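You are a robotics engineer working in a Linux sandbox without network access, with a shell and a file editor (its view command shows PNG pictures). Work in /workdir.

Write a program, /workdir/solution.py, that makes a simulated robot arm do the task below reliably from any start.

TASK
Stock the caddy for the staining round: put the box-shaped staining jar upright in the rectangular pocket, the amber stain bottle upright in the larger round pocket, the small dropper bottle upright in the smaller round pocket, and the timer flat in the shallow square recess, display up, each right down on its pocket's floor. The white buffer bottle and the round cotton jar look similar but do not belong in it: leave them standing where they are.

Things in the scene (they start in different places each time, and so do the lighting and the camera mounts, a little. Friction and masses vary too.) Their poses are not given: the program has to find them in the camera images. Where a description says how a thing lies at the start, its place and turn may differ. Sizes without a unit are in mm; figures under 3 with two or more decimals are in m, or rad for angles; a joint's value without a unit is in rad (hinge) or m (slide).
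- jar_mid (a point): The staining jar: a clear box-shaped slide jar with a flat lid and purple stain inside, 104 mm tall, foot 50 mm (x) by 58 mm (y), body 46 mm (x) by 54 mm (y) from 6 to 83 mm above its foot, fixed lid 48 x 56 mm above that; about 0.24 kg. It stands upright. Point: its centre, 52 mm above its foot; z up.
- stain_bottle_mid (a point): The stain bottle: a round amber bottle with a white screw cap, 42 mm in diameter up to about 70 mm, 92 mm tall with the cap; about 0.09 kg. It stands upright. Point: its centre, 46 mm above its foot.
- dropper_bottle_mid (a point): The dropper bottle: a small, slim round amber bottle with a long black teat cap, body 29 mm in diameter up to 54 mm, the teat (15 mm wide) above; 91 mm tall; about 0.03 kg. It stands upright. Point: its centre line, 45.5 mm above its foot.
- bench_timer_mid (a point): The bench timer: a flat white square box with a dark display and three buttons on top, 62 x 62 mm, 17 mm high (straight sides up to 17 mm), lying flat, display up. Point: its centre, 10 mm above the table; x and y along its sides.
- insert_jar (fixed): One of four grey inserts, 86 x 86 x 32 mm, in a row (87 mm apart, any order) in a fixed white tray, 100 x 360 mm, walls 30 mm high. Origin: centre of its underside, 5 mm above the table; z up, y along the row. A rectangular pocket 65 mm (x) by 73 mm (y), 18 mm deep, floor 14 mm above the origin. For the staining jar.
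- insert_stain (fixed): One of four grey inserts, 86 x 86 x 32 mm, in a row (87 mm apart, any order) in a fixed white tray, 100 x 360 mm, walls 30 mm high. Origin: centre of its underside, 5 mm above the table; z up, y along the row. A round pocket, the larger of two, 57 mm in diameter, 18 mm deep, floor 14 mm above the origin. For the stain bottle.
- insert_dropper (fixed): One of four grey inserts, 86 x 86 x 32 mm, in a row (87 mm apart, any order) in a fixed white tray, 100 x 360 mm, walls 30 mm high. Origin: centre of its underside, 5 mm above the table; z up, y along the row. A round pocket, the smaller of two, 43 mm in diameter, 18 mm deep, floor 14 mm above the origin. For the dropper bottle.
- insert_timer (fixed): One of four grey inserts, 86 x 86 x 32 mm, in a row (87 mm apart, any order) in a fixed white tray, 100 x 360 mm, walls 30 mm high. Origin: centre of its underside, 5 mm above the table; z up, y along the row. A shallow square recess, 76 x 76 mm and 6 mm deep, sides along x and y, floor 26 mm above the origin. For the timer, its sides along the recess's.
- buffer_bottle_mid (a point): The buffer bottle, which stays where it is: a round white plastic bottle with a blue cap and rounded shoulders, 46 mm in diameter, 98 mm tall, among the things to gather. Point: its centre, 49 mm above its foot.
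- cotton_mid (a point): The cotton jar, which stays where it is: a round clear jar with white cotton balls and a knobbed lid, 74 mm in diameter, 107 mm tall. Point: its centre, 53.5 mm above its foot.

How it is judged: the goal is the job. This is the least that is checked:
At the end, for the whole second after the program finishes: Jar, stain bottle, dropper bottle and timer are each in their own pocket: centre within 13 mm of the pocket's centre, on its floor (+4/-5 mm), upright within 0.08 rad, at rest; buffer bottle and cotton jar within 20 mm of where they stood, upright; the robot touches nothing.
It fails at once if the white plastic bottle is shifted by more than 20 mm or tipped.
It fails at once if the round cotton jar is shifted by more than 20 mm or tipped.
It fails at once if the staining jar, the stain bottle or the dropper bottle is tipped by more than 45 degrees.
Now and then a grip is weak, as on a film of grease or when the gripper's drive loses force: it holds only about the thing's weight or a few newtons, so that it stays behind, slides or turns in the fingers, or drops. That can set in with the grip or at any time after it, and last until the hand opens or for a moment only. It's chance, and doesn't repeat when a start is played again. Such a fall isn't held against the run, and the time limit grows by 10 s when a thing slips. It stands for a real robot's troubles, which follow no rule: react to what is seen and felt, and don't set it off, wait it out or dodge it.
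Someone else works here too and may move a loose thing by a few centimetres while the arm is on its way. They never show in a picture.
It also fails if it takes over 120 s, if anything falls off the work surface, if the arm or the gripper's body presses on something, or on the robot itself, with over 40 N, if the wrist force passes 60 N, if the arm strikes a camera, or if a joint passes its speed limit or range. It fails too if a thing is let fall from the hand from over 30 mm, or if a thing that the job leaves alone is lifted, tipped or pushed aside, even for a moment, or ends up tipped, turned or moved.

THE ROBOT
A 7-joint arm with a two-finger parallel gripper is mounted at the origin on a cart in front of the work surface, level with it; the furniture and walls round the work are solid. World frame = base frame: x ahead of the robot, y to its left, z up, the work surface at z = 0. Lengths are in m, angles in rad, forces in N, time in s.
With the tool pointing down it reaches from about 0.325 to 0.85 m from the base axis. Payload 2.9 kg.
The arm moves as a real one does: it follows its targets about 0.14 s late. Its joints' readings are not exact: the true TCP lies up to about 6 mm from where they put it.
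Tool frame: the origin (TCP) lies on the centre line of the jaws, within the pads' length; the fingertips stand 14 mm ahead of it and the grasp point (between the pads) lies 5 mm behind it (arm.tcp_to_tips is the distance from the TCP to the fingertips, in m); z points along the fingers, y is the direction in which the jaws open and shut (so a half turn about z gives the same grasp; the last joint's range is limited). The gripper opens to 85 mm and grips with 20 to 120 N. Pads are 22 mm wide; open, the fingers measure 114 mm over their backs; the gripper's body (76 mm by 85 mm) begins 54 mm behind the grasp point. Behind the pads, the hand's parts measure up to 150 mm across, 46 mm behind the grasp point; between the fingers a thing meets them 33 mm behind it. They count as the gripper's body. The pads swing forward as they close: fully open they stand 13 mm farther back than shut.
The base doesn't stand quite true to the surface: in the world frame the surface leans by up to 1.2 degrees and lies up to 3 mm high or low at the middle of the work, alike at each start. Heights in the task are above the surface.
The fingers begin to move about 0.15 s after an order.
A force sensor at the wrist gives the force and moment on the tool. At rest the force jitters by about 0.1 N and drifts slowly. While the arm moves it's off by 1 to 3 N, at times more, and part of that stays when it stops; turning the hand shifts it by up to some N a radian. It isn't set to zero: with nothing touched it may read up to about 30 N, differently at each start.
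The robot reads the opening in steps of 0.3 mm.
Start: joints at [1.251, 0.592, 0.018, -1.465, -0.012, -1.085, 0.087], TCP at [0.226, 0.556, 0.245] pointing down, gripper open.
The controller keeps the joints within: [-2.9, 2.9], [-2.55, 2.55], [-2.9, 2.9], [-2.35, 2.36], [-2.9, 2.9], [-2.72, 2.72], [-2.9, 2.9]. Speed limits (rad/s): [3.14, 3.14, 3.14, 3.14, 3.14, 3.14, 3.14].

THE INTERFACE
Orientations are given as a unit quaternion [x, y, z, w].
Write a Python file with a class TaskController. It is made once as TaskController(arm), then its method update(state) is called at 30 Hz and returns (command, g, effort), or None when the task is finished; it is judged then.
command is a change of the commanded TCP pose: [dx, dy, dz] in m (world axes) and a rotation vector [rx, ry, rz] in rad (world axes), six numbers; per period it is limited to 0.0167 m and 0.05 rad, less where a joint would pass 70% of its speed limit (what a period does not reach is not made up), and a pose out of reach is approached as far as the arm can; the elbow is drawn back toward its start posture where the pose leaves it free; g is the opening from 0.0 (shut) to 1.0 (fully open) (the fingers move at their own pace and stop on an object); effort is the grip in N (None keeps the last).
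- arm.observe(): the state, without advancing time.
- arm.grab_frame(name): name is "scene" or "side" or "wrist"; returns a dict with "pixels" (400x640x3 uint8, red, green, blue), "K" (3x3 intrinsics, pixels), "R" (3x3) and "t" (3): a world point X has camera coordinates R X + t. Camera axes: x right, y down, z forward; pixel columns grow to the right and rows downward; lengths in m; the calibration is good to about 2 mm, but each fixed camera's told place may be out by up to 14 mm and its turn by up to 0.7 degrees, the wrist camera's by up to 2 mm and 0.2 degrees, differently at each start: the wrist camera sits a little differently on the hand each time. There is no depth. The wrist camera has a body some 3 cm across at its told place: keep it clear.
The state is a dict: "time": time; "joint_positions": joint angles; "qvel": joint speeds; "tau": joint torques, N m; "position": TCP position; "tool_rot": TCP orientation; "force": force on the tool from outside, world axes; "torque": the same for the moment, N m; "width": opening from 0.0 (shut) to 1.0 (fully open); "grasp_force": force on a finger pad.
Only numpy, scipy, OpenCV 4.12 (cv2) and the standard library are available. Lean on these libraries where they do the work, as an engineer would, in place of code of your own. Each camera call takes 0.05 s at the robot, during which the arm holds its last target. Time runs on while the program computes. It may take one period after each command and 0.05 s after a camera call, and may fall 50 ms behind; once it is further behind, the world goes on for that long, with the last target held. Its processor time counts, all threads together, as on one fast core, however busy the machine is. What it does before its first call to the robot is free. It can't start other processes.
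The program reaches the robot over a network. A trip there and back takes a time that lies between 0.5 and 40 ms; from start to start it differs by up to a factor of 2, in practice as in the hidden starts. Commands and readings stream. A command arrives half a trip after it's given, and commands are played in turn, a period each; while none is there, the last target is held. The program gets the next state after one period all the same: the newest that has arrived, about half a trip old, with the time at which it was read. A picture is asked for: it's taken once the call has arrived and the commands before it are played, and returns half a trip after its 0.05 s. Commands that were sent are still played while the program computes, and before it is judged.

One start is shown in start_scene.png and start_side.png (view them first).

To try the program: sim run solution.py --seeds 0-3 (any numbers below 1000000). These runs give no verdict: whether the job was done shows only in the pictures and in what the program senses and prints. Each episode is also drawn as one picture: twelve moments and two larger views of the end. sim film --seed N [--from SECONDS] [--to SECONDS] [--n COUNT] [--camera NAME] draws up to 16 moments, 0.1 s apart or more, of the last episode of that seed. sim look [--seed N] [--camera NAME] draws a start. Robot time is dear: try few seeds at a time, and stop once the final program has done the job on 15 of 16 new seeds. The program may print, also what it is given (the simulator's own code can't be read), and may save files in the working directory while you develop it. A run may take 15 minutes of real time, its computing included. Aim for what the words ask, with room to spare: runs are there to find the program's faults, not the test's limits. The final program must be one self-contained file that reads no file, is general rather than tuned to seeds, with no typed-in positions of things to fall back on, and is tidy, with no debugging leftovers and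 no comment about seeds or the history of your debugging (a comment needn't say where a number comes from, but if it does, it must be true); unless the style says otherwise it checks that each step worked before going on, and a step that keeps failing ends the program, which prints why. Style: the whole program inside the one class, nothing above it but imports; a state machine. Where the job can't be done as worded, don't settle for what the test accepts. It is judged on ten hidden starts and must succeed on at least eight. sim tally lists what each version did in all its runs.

View /workdir/start_scene.png

View /workdir/start_side.png

```bash
cd /workdir; ls -la; sim --help; nproc; python3 -c "import cv2,scipy,numpy;print(cv2.__version__,scipy.__version__,numpy.__version__)"
```

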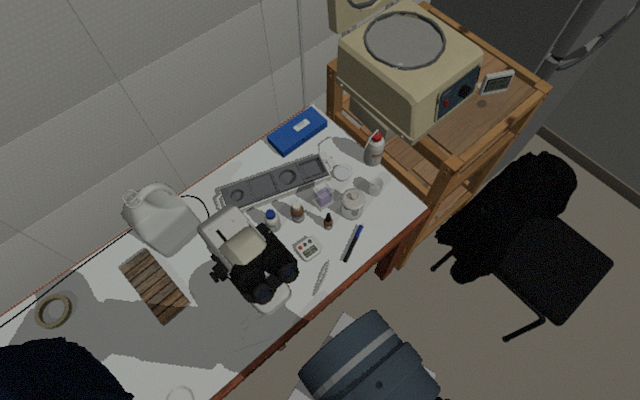

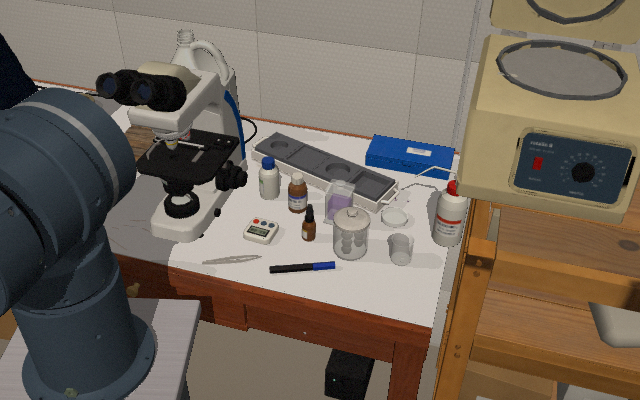

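```text
total 856
drwxr-xr-x  3 agent agent   4096 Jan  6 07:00 .
drwxr-xr-x 23 root  root    4096 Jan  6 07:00 ..
drwxr-xr-x  2 agent agent   4096 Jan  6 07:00 pics
-rw-r--r--  1 agent agent 438089 Jan  1  1970 start_scene.png
-rw-r--r--  1 agent agent 425145 Jan  1  1970 start_side.png
usage: sim [-h] {run,look,film,tally} ...

positional arguments:
  {run,look,film,tally}

options:
  -h, --help            show this help message and exit
4
4.12.0 1.16.1 2.3.5
```

```bash
cd /workdir; for c in run look film tally; do sim $c --help; done; ls pics; for s in 0 1 2 3; do sim look --seed $s; done; ls pics
```

```text
usage: sim run [-h] [--seeds SEEDS] [--film] program

positional arguments:
  program

options:
  -h, --help     show this help message and exit
  --seeds SEEDS
  --film
usage: sim look [-h] [--seed SEED] [--camera CAMERA]

options:
  -h, --help       show this help message and exit
  --seed SEED
  --camera CAMERA
usage: sim film [-h] [--seed SEED] [--from START] [--to STOP] [--n N]
                [--camera CAMERA]

options:
  -h, --help       show this help message and exit
  --seed SEED
  --from START
  --to STOP
  --n N
  --camera CAMERA
usage: sim tally [-h] [program]

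positional arguments:
  program

options:
  -h, --help  show this help message and exit
picture: /workdir/pics/look_1.png
picture: /workdir/pics/look_2.png
picture: /workdir/pics/look_3.png
picture: /workdir/pics/look_4.png
look_1.png
look_2.png
look_3.png
look_4.png
```

View /workdir/pics/look_1.png

View /workdir/pics/look_2.png

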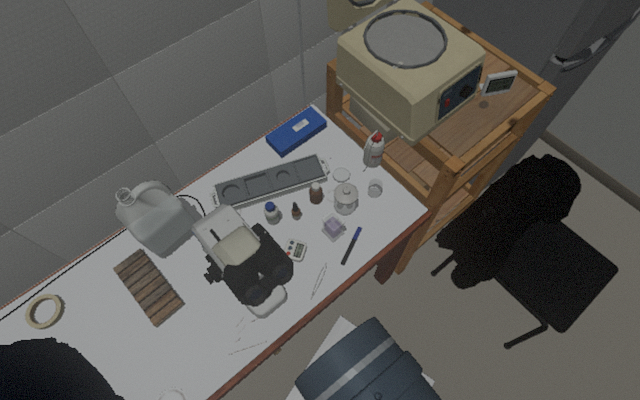

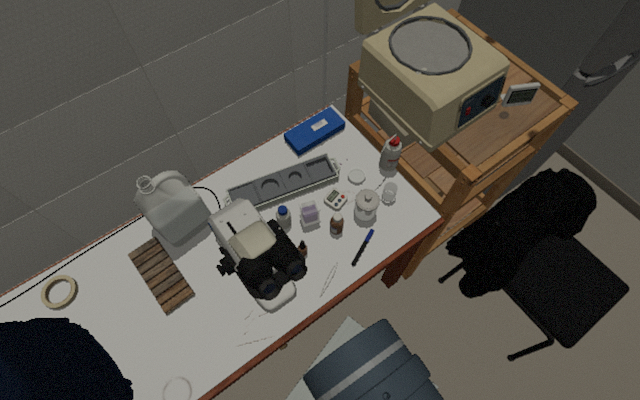

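```bash
cd /workdir; mkdir -p d; cat > probe.py <<'E'
import numpy as np, cv2, pickle, time, os
class TaskController:
    def __init__(s, arm):
        s.arm=arm
        print([a for a in dir(arm) if not a.startswith('_')], arm.tcp_to_tips)
    def update(s, st):
        print(st)
        fr={n:s.arm.grab_frame(n) for n in ('scene','side','wrist')}
        k=len([f for f in os.listdir('/workdir/d') if f.startswith('p0_')])
        pickle.dump((st,fr),open(f'/workdir/d/p0_{k}.pkl','wb'))
        for n,f in fr.items():
            print(n,list(f),f['K'],f['R'],-f['R'].T@f['t'])
        return None
E
sim run probe.py --seeds 0; ls d pics
```

```text
seed 0: ran (1.5 s)
  peaks (forces smoothed over 0.04 s; joint_speed as a share of its limit): {'wrist_N': 0.67, 'joint_speed': 0.0}
  printed:
    ['IKError', 'grab_frame', 'observe', 'tcp_to_tips'] 0.014
    {'time': 0.0, 'joint_positions': array([ 1.25067469,  0.60215932,  0.02007697, -1.47147893, -0.01046383,
           -1.08490643,  0.08721484]), 'qvel': array([-0.01032099, -0.00335305, -0.00894336,  0.00296452, -0.00278703,
            0.00047333,  0.00029817]), 'tau': array([-7.01052287e-01, -8.21413283e+01, -7.28161387e+00,  2.24591480e+01,
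           -1.76917439e+00, -4.42500265e-02,  2.13718594e-02]), 'position': array([0.22361515, 0.55176655, 0.23677397]), 'tool_rot': array([ 0.82950224,  0.55843896, -0.00723428,  0.00443119]), 'force': array([ 2.60973212,  4.98747652, -8.35220942]), 'torque': array([ 0.12238852, -0.15664702, -0.05638882]), 'grasp_force': 0.0, 'width': 0.9986416861826697}
    scene ['pixels', 'K', 'R', 't'] [[401.41589172   0.         317.10005752]
     [  0.         401.41589172 199.14033977]
     [  0.           0.           1.        ]] [[-0.8244669  -0.56588444 -0.00539667]
     [-0.50410211  0.73871976 -0.44740829]
     [ 0.25716802 -0.36615285 -0.89431353]] [0.06364831 0.05452414 1.16970244]
    side ['pixels', 'K', 'R', 't'] [[617.19749143   0.         321.52339471]
     [  0.         617.19749143 195.51751429]
     [  0.           0.           1.        ]] [[-0.01363065 -0.9997136  -0.0196706 ]
     [-0.61158648  0.023899   -0.79081655]
     [ 0.79106016  0.00125093 -0.61173708]] [-0.64868952 -0.39698929  0.86391863]
    wrist ['pixels', 'K', 'R', 't'] [[348.56012223   0.         317.56471926]
     [  0.         348.56012223 200.48124316]
     [  0.           0.           1.        ]] [[ 9.26885507e-01 -3.75344150e-01 -1.64567830e-04]
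     [-3.59720648e-01 -8.88429398e-01  2.85121483e-01]
     [-1.07164887e-01 -2.64215772e-01 -9.58491373e-01]] [0.24674673 0.61783052 0.36323994]
1 run
d:
p0_0.pkl

pics:
look_1.png
look_2.png
look_3.png
look_4.png
```

```bash
cd /workdir; cat > u.py <<'E'
import numpy as np, cv2, pickle
from scipy.spatial.transform import Rotation as Rot
np.set_printoptions(precision=4,suppress=True,linewidth=150)
def ld(p): return pickle.load(open(p,'rb'))
def sv(p,im,k=1): cv2.imwrite(p,cv2.resize(im[...,::-1],None,fx=k,fy=k,interpolation=cv2.INTER_CUBIC))
def proj(f,X):
    c=np.asarray(X)@f['R'].T+f['t']; p=c@f['K'].T; return p[...,:2]/p[...,2:]
def ray(f,uv):
    return -f['R'].T@f['t'], f['R'].T@np.linalg.solve(f['K'],[uv[0],uv[1],1.])
def onz(f,uv,z=0):
    o,d=ray(f,uv); return o+d*(z-o[2])/d[2]
def tri(*a):
    A=0;b=0
    for f,uv in a:
        o,d=ray(f,uv); d/=np.linalg.norm(d); P=np.eye(3)-np.outer(d,d); A=A+P;b=b+P@o
    return np.linalg.solve(A,b)
def ortho(f,z,x0,x1,y0,y1,r=.001):
    xs=np.arange(x0,x1,r); ys=np.arange(y1,y0,-r)
    X,Y=np.meshgrid(xs,ys); p=proj(f,np.stack([X,Y,X*0+z],-1)).astype('f')
    return cv2.remap(f['pixels'],p[...,0],p[...,1],cv2.INTER_CUBIC)
E
python3 -c "
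from u import *
st,fr=ld('d/p0_0.pkl')
R=Rot.from_quat(st['tool_rot']).as_matrix();print(R)
f=fr['wrist'];print(R.T@(-f['R'].T@f['t']-st['position']));print(R.T@f['R'].T)
sv('a.png',np.vstack([fr['side']['pixels'],fr['wrist']['pixels']]),2)
for uv in [(270,190),(385,207),(320,108),(430,212),(296,250)]: print(uv,onz(fr['scene'],uv))
sv('b.png',np.hstack([ortho(fr[n],0,-.1,.9,-.9,.4,.0015) for n in ('scene','side')]))
"
```

View /workdir/a.png

View /workdir/b.png

```text
[[ 0.3762  0.9265 -0.0071]
 [ 0.9264 -0.3763 -0.0154]
 [-0.017  -0.0007 -0.9999]]
[ 0.0678 -0.0035 -0.1276]
[[ 0.001  -0.9632 -0.2688]
 [ 1.      0.0008  0.0008]
 [-0.0006 -0.2688  0.9632]]
(270, 190) [ 0.5474 -0.3646  0.    ]
(385, 207) [ 0.2032 -0.5244  0.    ]
(320, 108) [ 0.6032 -0.7392  0.    ]
(430, 212) [ 0.0754 -0.5902  0.    ]
(296, 250) [ 0.3548 -0.2442  0.    ]
```

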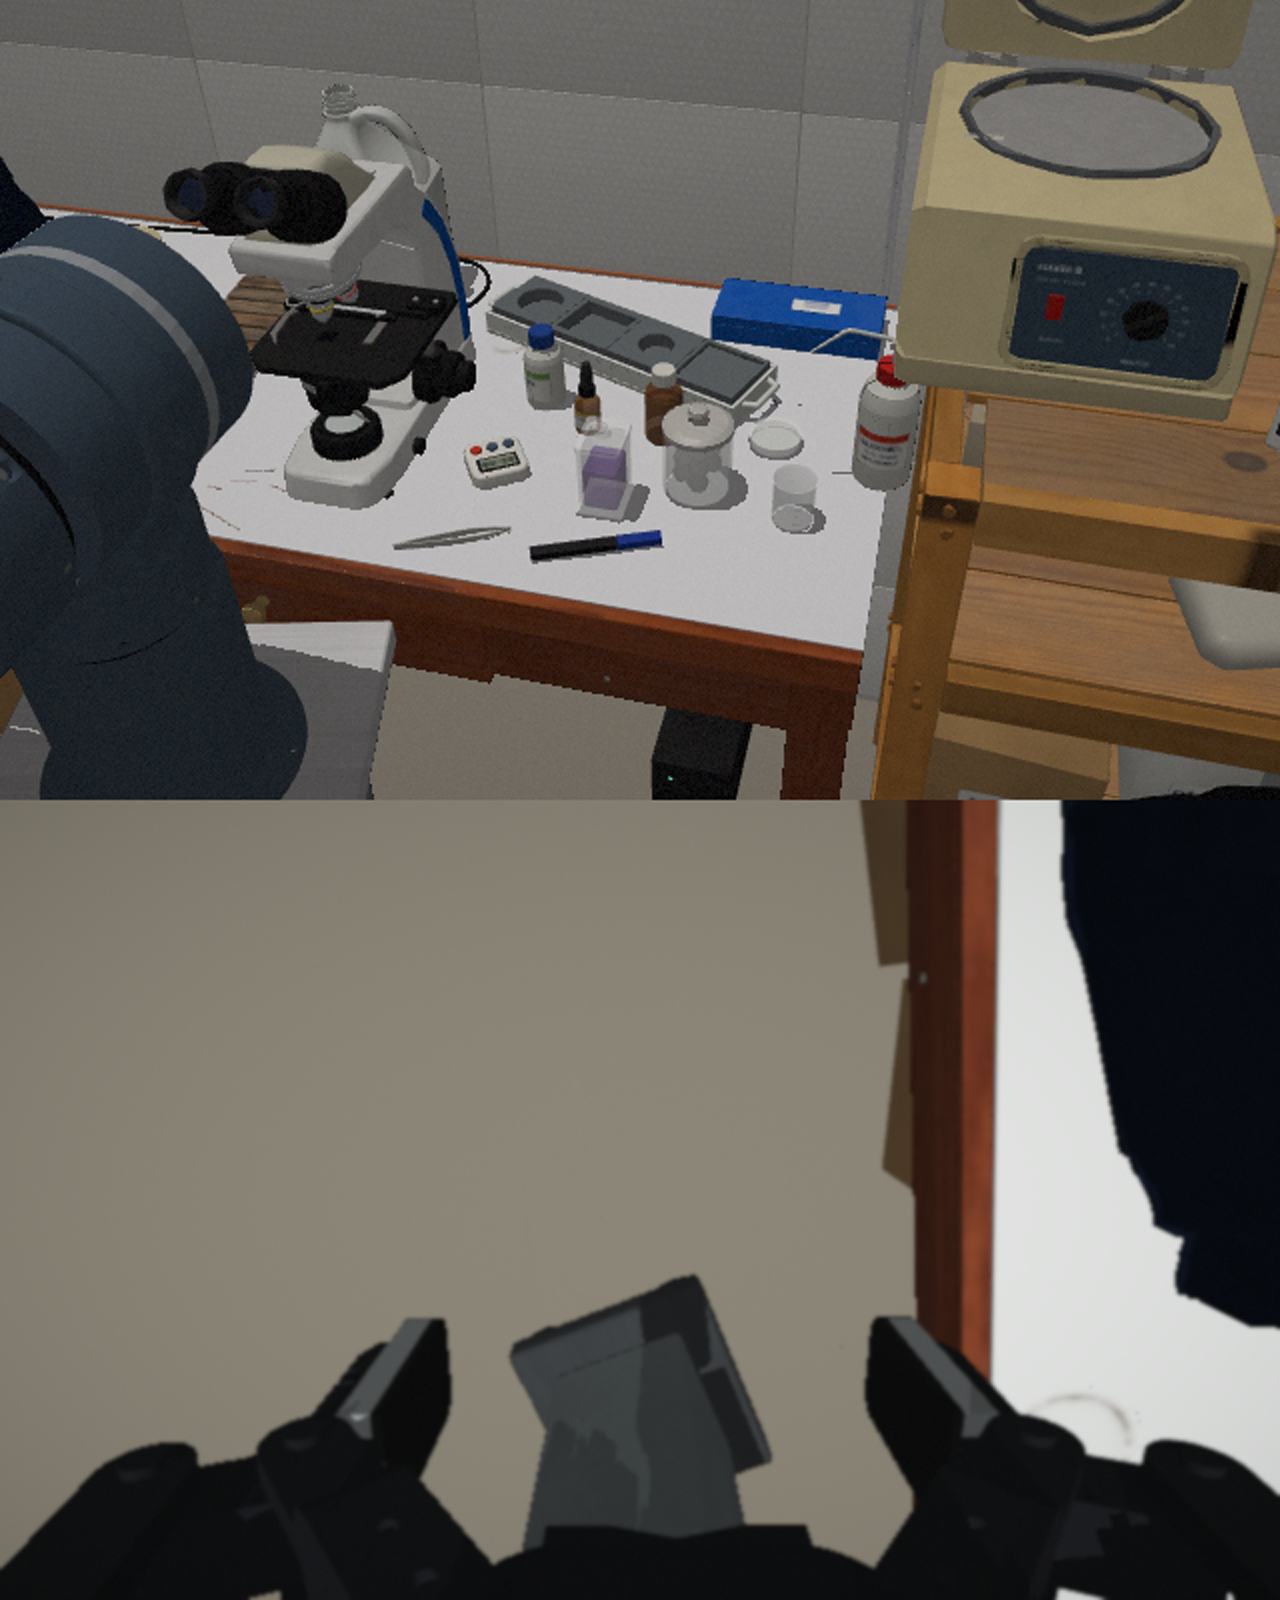

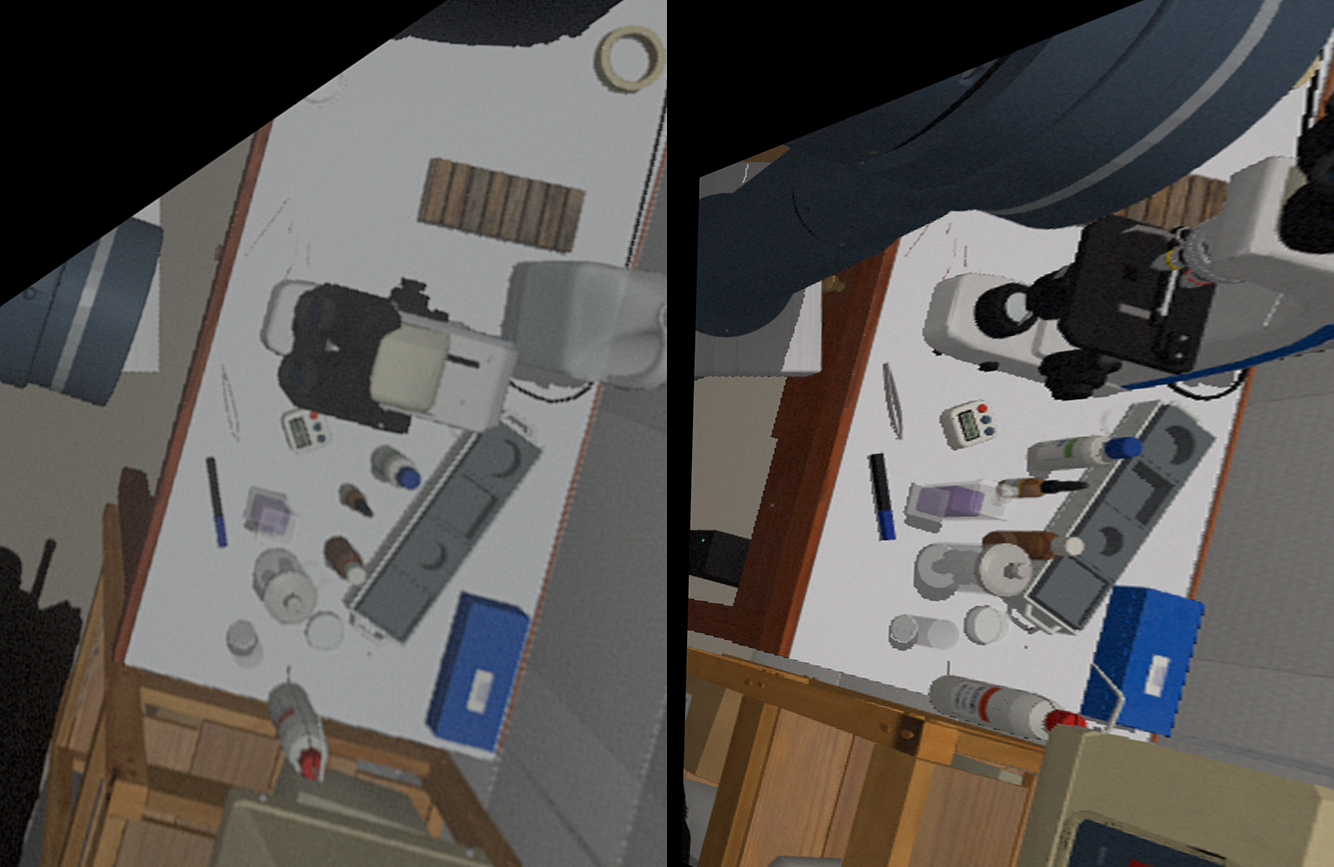

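```bash
cd /workdir; rm pics/*; for s in $(seq 0 15); do sim look --seed $s --camera side; done >l.txt; for s in $(seq 0 15); do sim look --seed $s --camera scene; done >>l.txt; python3 -c "
from u import *
L=[l.split()[-1] for l in open('l.txt')]
I=[cv2.imread(p) for p in L]
def m(I,n): return np.vstack([np.hstack(I[i:i+n]) for i in range(0,len(I),n)])
cv2.imwrite('a.png',m([cv2.resize(i[60:320,120:500],None,fx=1.3,fy=1.3,interpolation=cv2.INTER_CUBIC) for i in I[:16]],4))
cv2.imwrite('b.png',m([cv2.resize(i[110:320,190:450],None,fx=1.8,fy=1.8,interpolation=cv2.INTER_CUBIC) for i in I[16:]],4))
"
```

View /workdir/a.png

View /workdir/b.png

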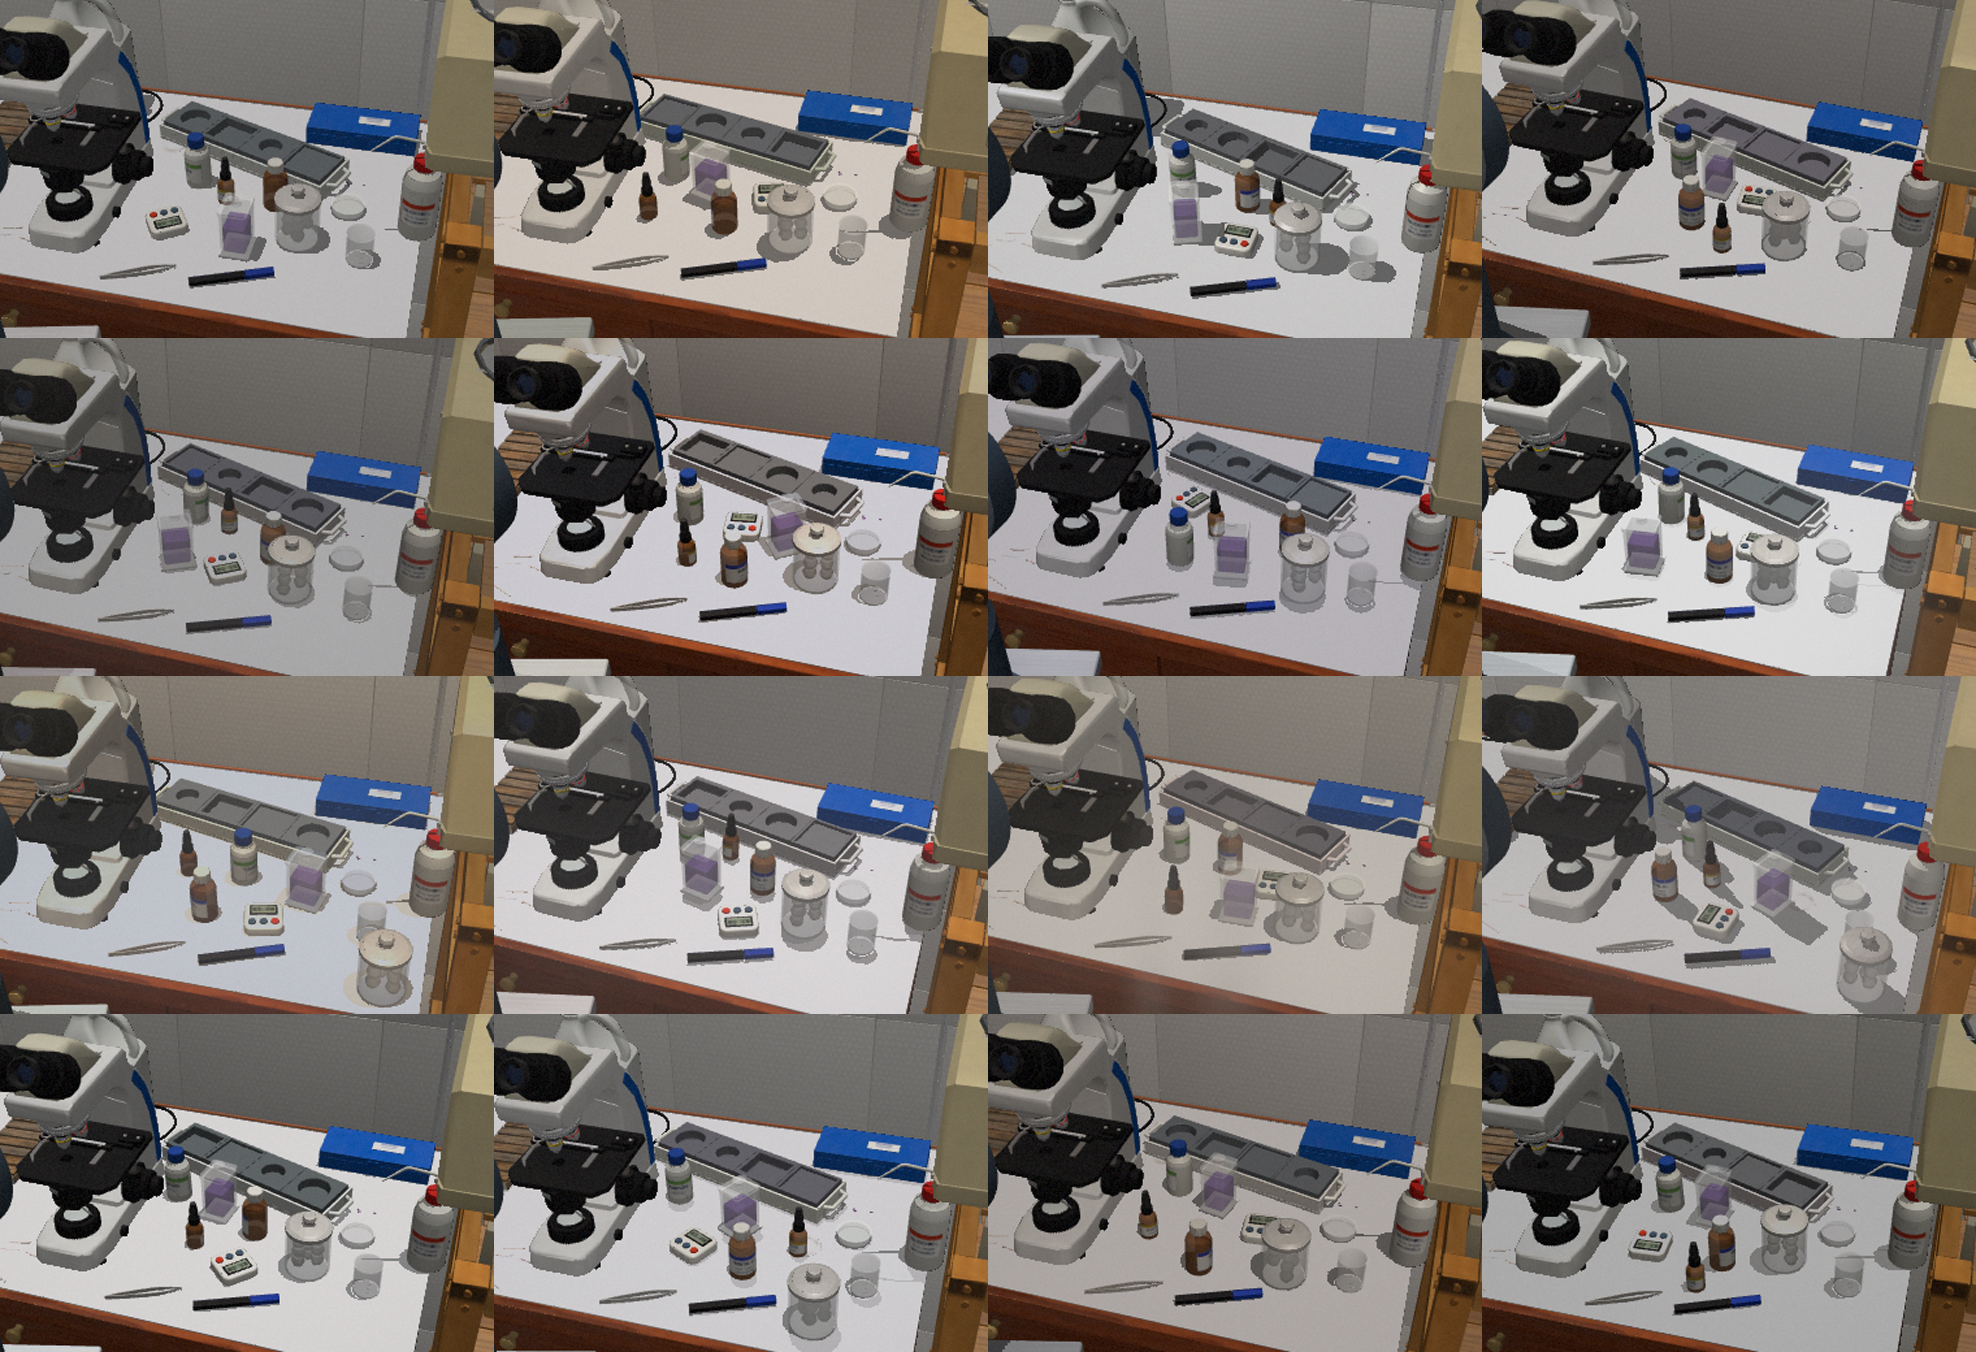

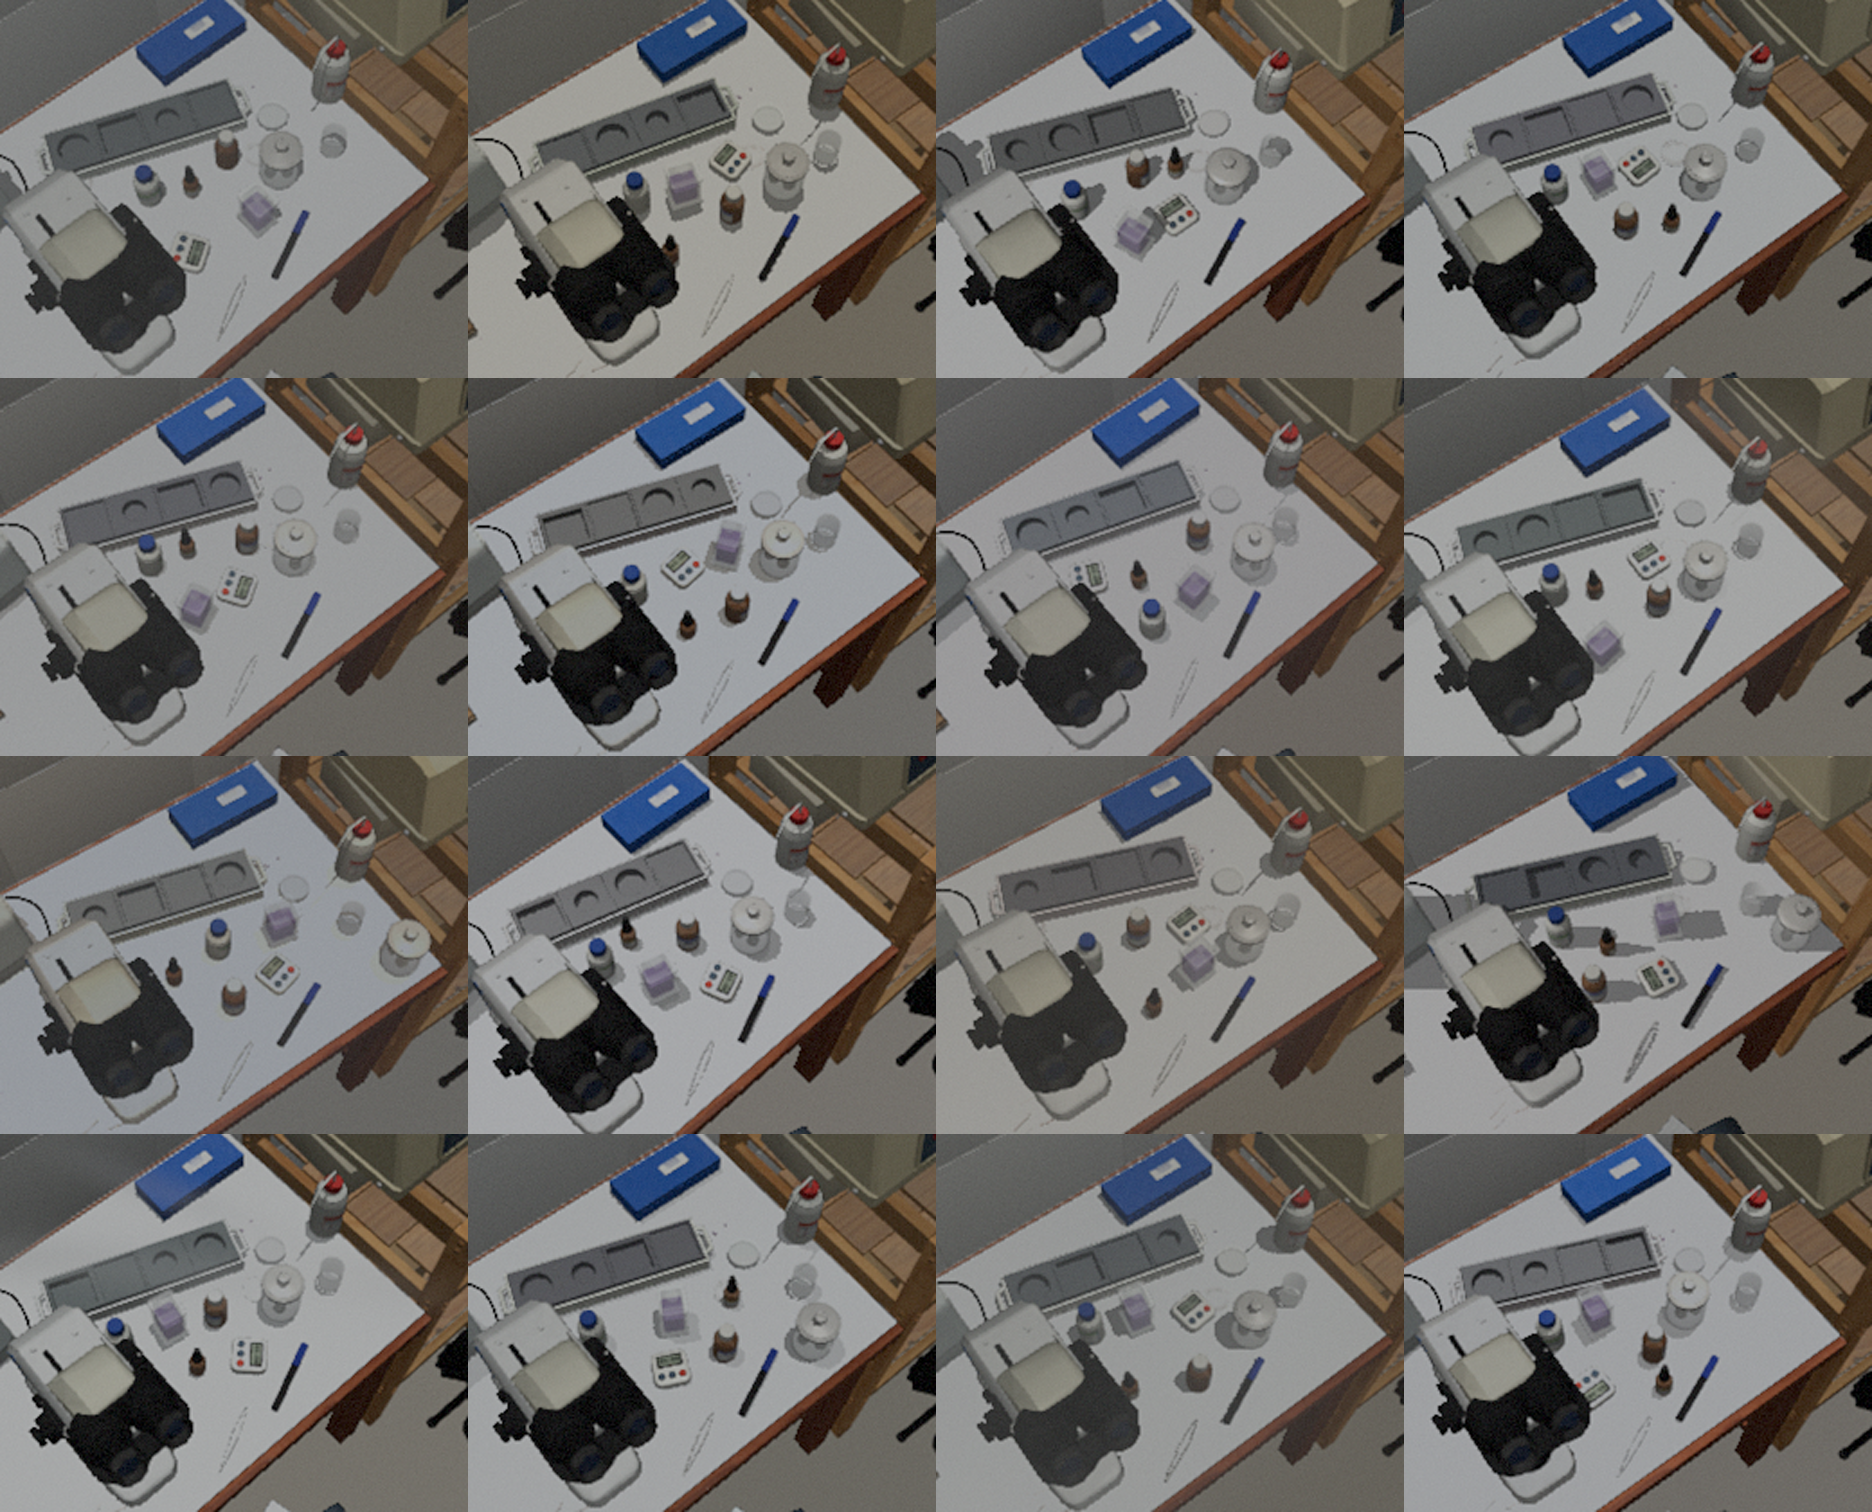

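```bash
cd /workdir; python3 -c "
from u import *
st,fr=ld('d/p0_0.pkl')
a=fr['scene']['pixels'][130:330,100:330]; b=fr['side']['pixels'][20:270,60:290]
A=cv2.resize(a,None,fx=4,fy=4,interpolation=cv2.INTER_CUBIC);B=cv2.resize(b,None,fx=4,fy=4,interpolation=cv2.INTER_CUBIC)
A=np.vstack([A,np.zeros((200,920,3),'u1')])
sv('a.png',(255*(np.hstack([A,B])/255)**.6).astype('u1'))
"; sim film --seed 0 --n 1
```

View /workdir/a.png

```text
picture: /workdir/pics/part_0_0.png
```

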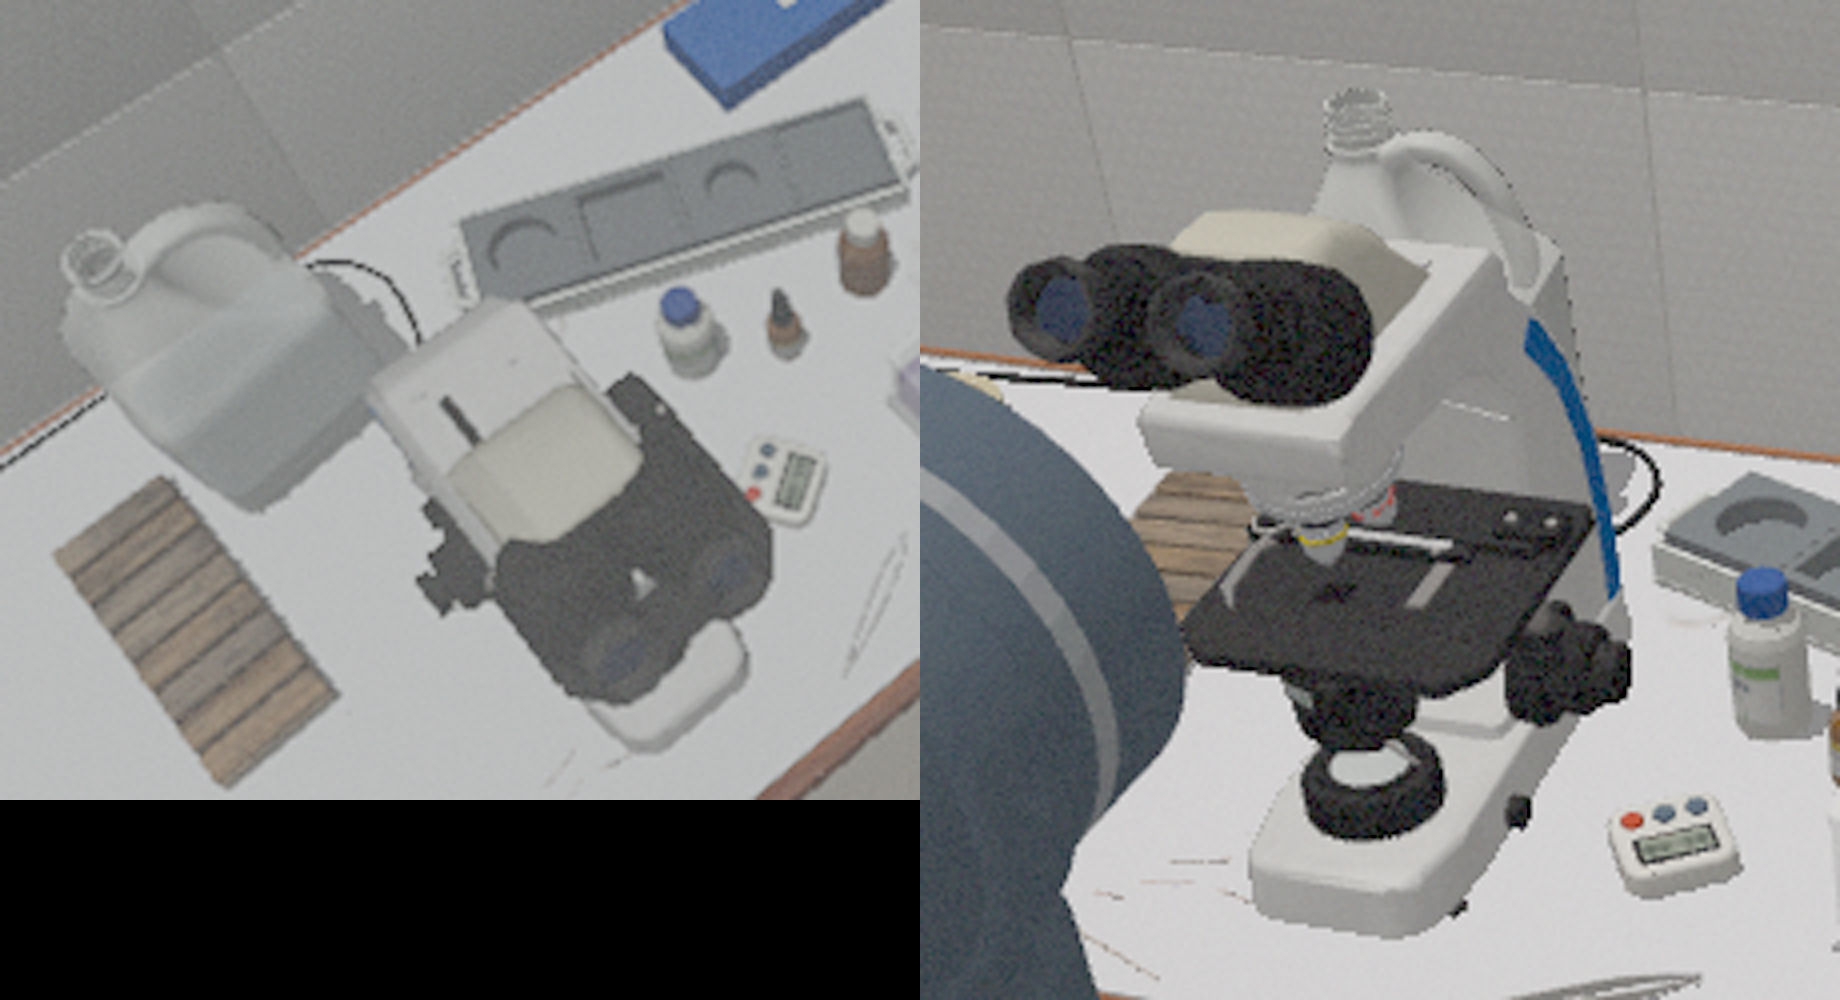

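```bash
cd /workdir; python3 -c "
from u import *
st,fr=ld('d/p0_0.pkl')
def T(n,a,b):
    a=(100+a[0]/4,130+a[1]/4); b=(60+(b[0]-920)/4,20+b[1]/4)
    X=tri((fr['scene'],a),(fr['side'],b)); print(n,X,proj(fr['scene'],X)-a)
T('eyeL',(612,657),(1062,308));T('eyeR',(722,568),(1203,325));T('jug',(92,258),(1358,100))
T('stage',(633,374),(1592,512));T('screw',(660,409),(1551,521));T('bluecap',(680,302),(1762,582));T('red',(753,494),(1632,820))
T('armback',(495,300),(1490,250));T('basecorner',(735,680),(1405,900))
for uv in [(1630,680),(1440,697),(1372,340),(1345,440)]:
  b=(60+(uv[0]-920)/4,20+uv[1]/4); print([onz(fr['side'],b,z) for z in (.06,.14,.28,.33)])
print(tri((fr['scene'],(377,137)),(fr['side'],(446,185))))
print(tri((fr['scene'],(411,108)),(fr['side'],(457,104))))
print(tri((fr['scene'],(338,38)),(fr['side'],(472,32))))
print(tri((fr['scene'],(451,166)),(fr['side'],(476,238))))
print(tri((fr['scene'],(406,37)),(fr['side'],(545,61))))
"
```

View /workdir/pics/part_0_0.png

```text
eyeL [ 0.2777 -0.0234  0.3695] [-0.2232  1.5962]
eyeR [ 0.2584 -0.0889  0.3715] [-0.3219  2.3821]
jug [ 0.7421 -0.0453  0.2563] [-0.3587  1.8613]
stage [ 0.4449 -0.2045  0.1535] [-0.2605  1.5504]
screw [ 0.4069 -0.1898  0.1733] [-0.2527  1.5484]
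bluecap [ 0.4781 -0.2879  0.0836] [-0.2867  1.6526]
red [ 0.3642 -0.2171  0.0079] [-0.145   0.9756]
armback [ 0.4969 -0.1618  0.2811] [-0.3603  2.045 ]
basecorner [ 0.2941 -0.102   0.0133] [ 0.1663 -1.2357]
[array([ 0.4175, -0.2139,  0.06  ]), array([ 0.3114, -0.2321,  0.14  ]), array([ 0.1257, -0.264 ,  0.28  ]), array([ 0.0594, -0.2754,  0.33  ])]
[array([ 0.4064, -0.1127,  0.06  ]), array([ 0.3014, -0.141 ,  0.14  ]), array([ 0.1177, -0.1905,  0.28  ]), array([ 0.052 , -0.2082,  0.33  ])]
[array([ 0.7987, -0.0068,  0.06  ]), array([ 0.6546, -0.0456,  0.14  ]), array([ 0.4026, -0.1136,  0.28  ]), array([ 0.3126, -0.1379,  0.33  ])]
[array([ 0.6727, -0.0123,  0.06  ]), array([ 0.5412, -0.0505,  0.14  ]), array([ 0.3111, -0.1175,  0.28  ]), array([ 0.2289, -0.1415,  0.33  ])]
[ 0.3273 -0.6469  0.1331]
[ 0.2457 -0.6241  0.3578]
[ 0.5263 -0.7103  0.3672]
[ 0.0906 -0.6421  0.1983]
[ 0.3683 -0.8073  0.3775]
```

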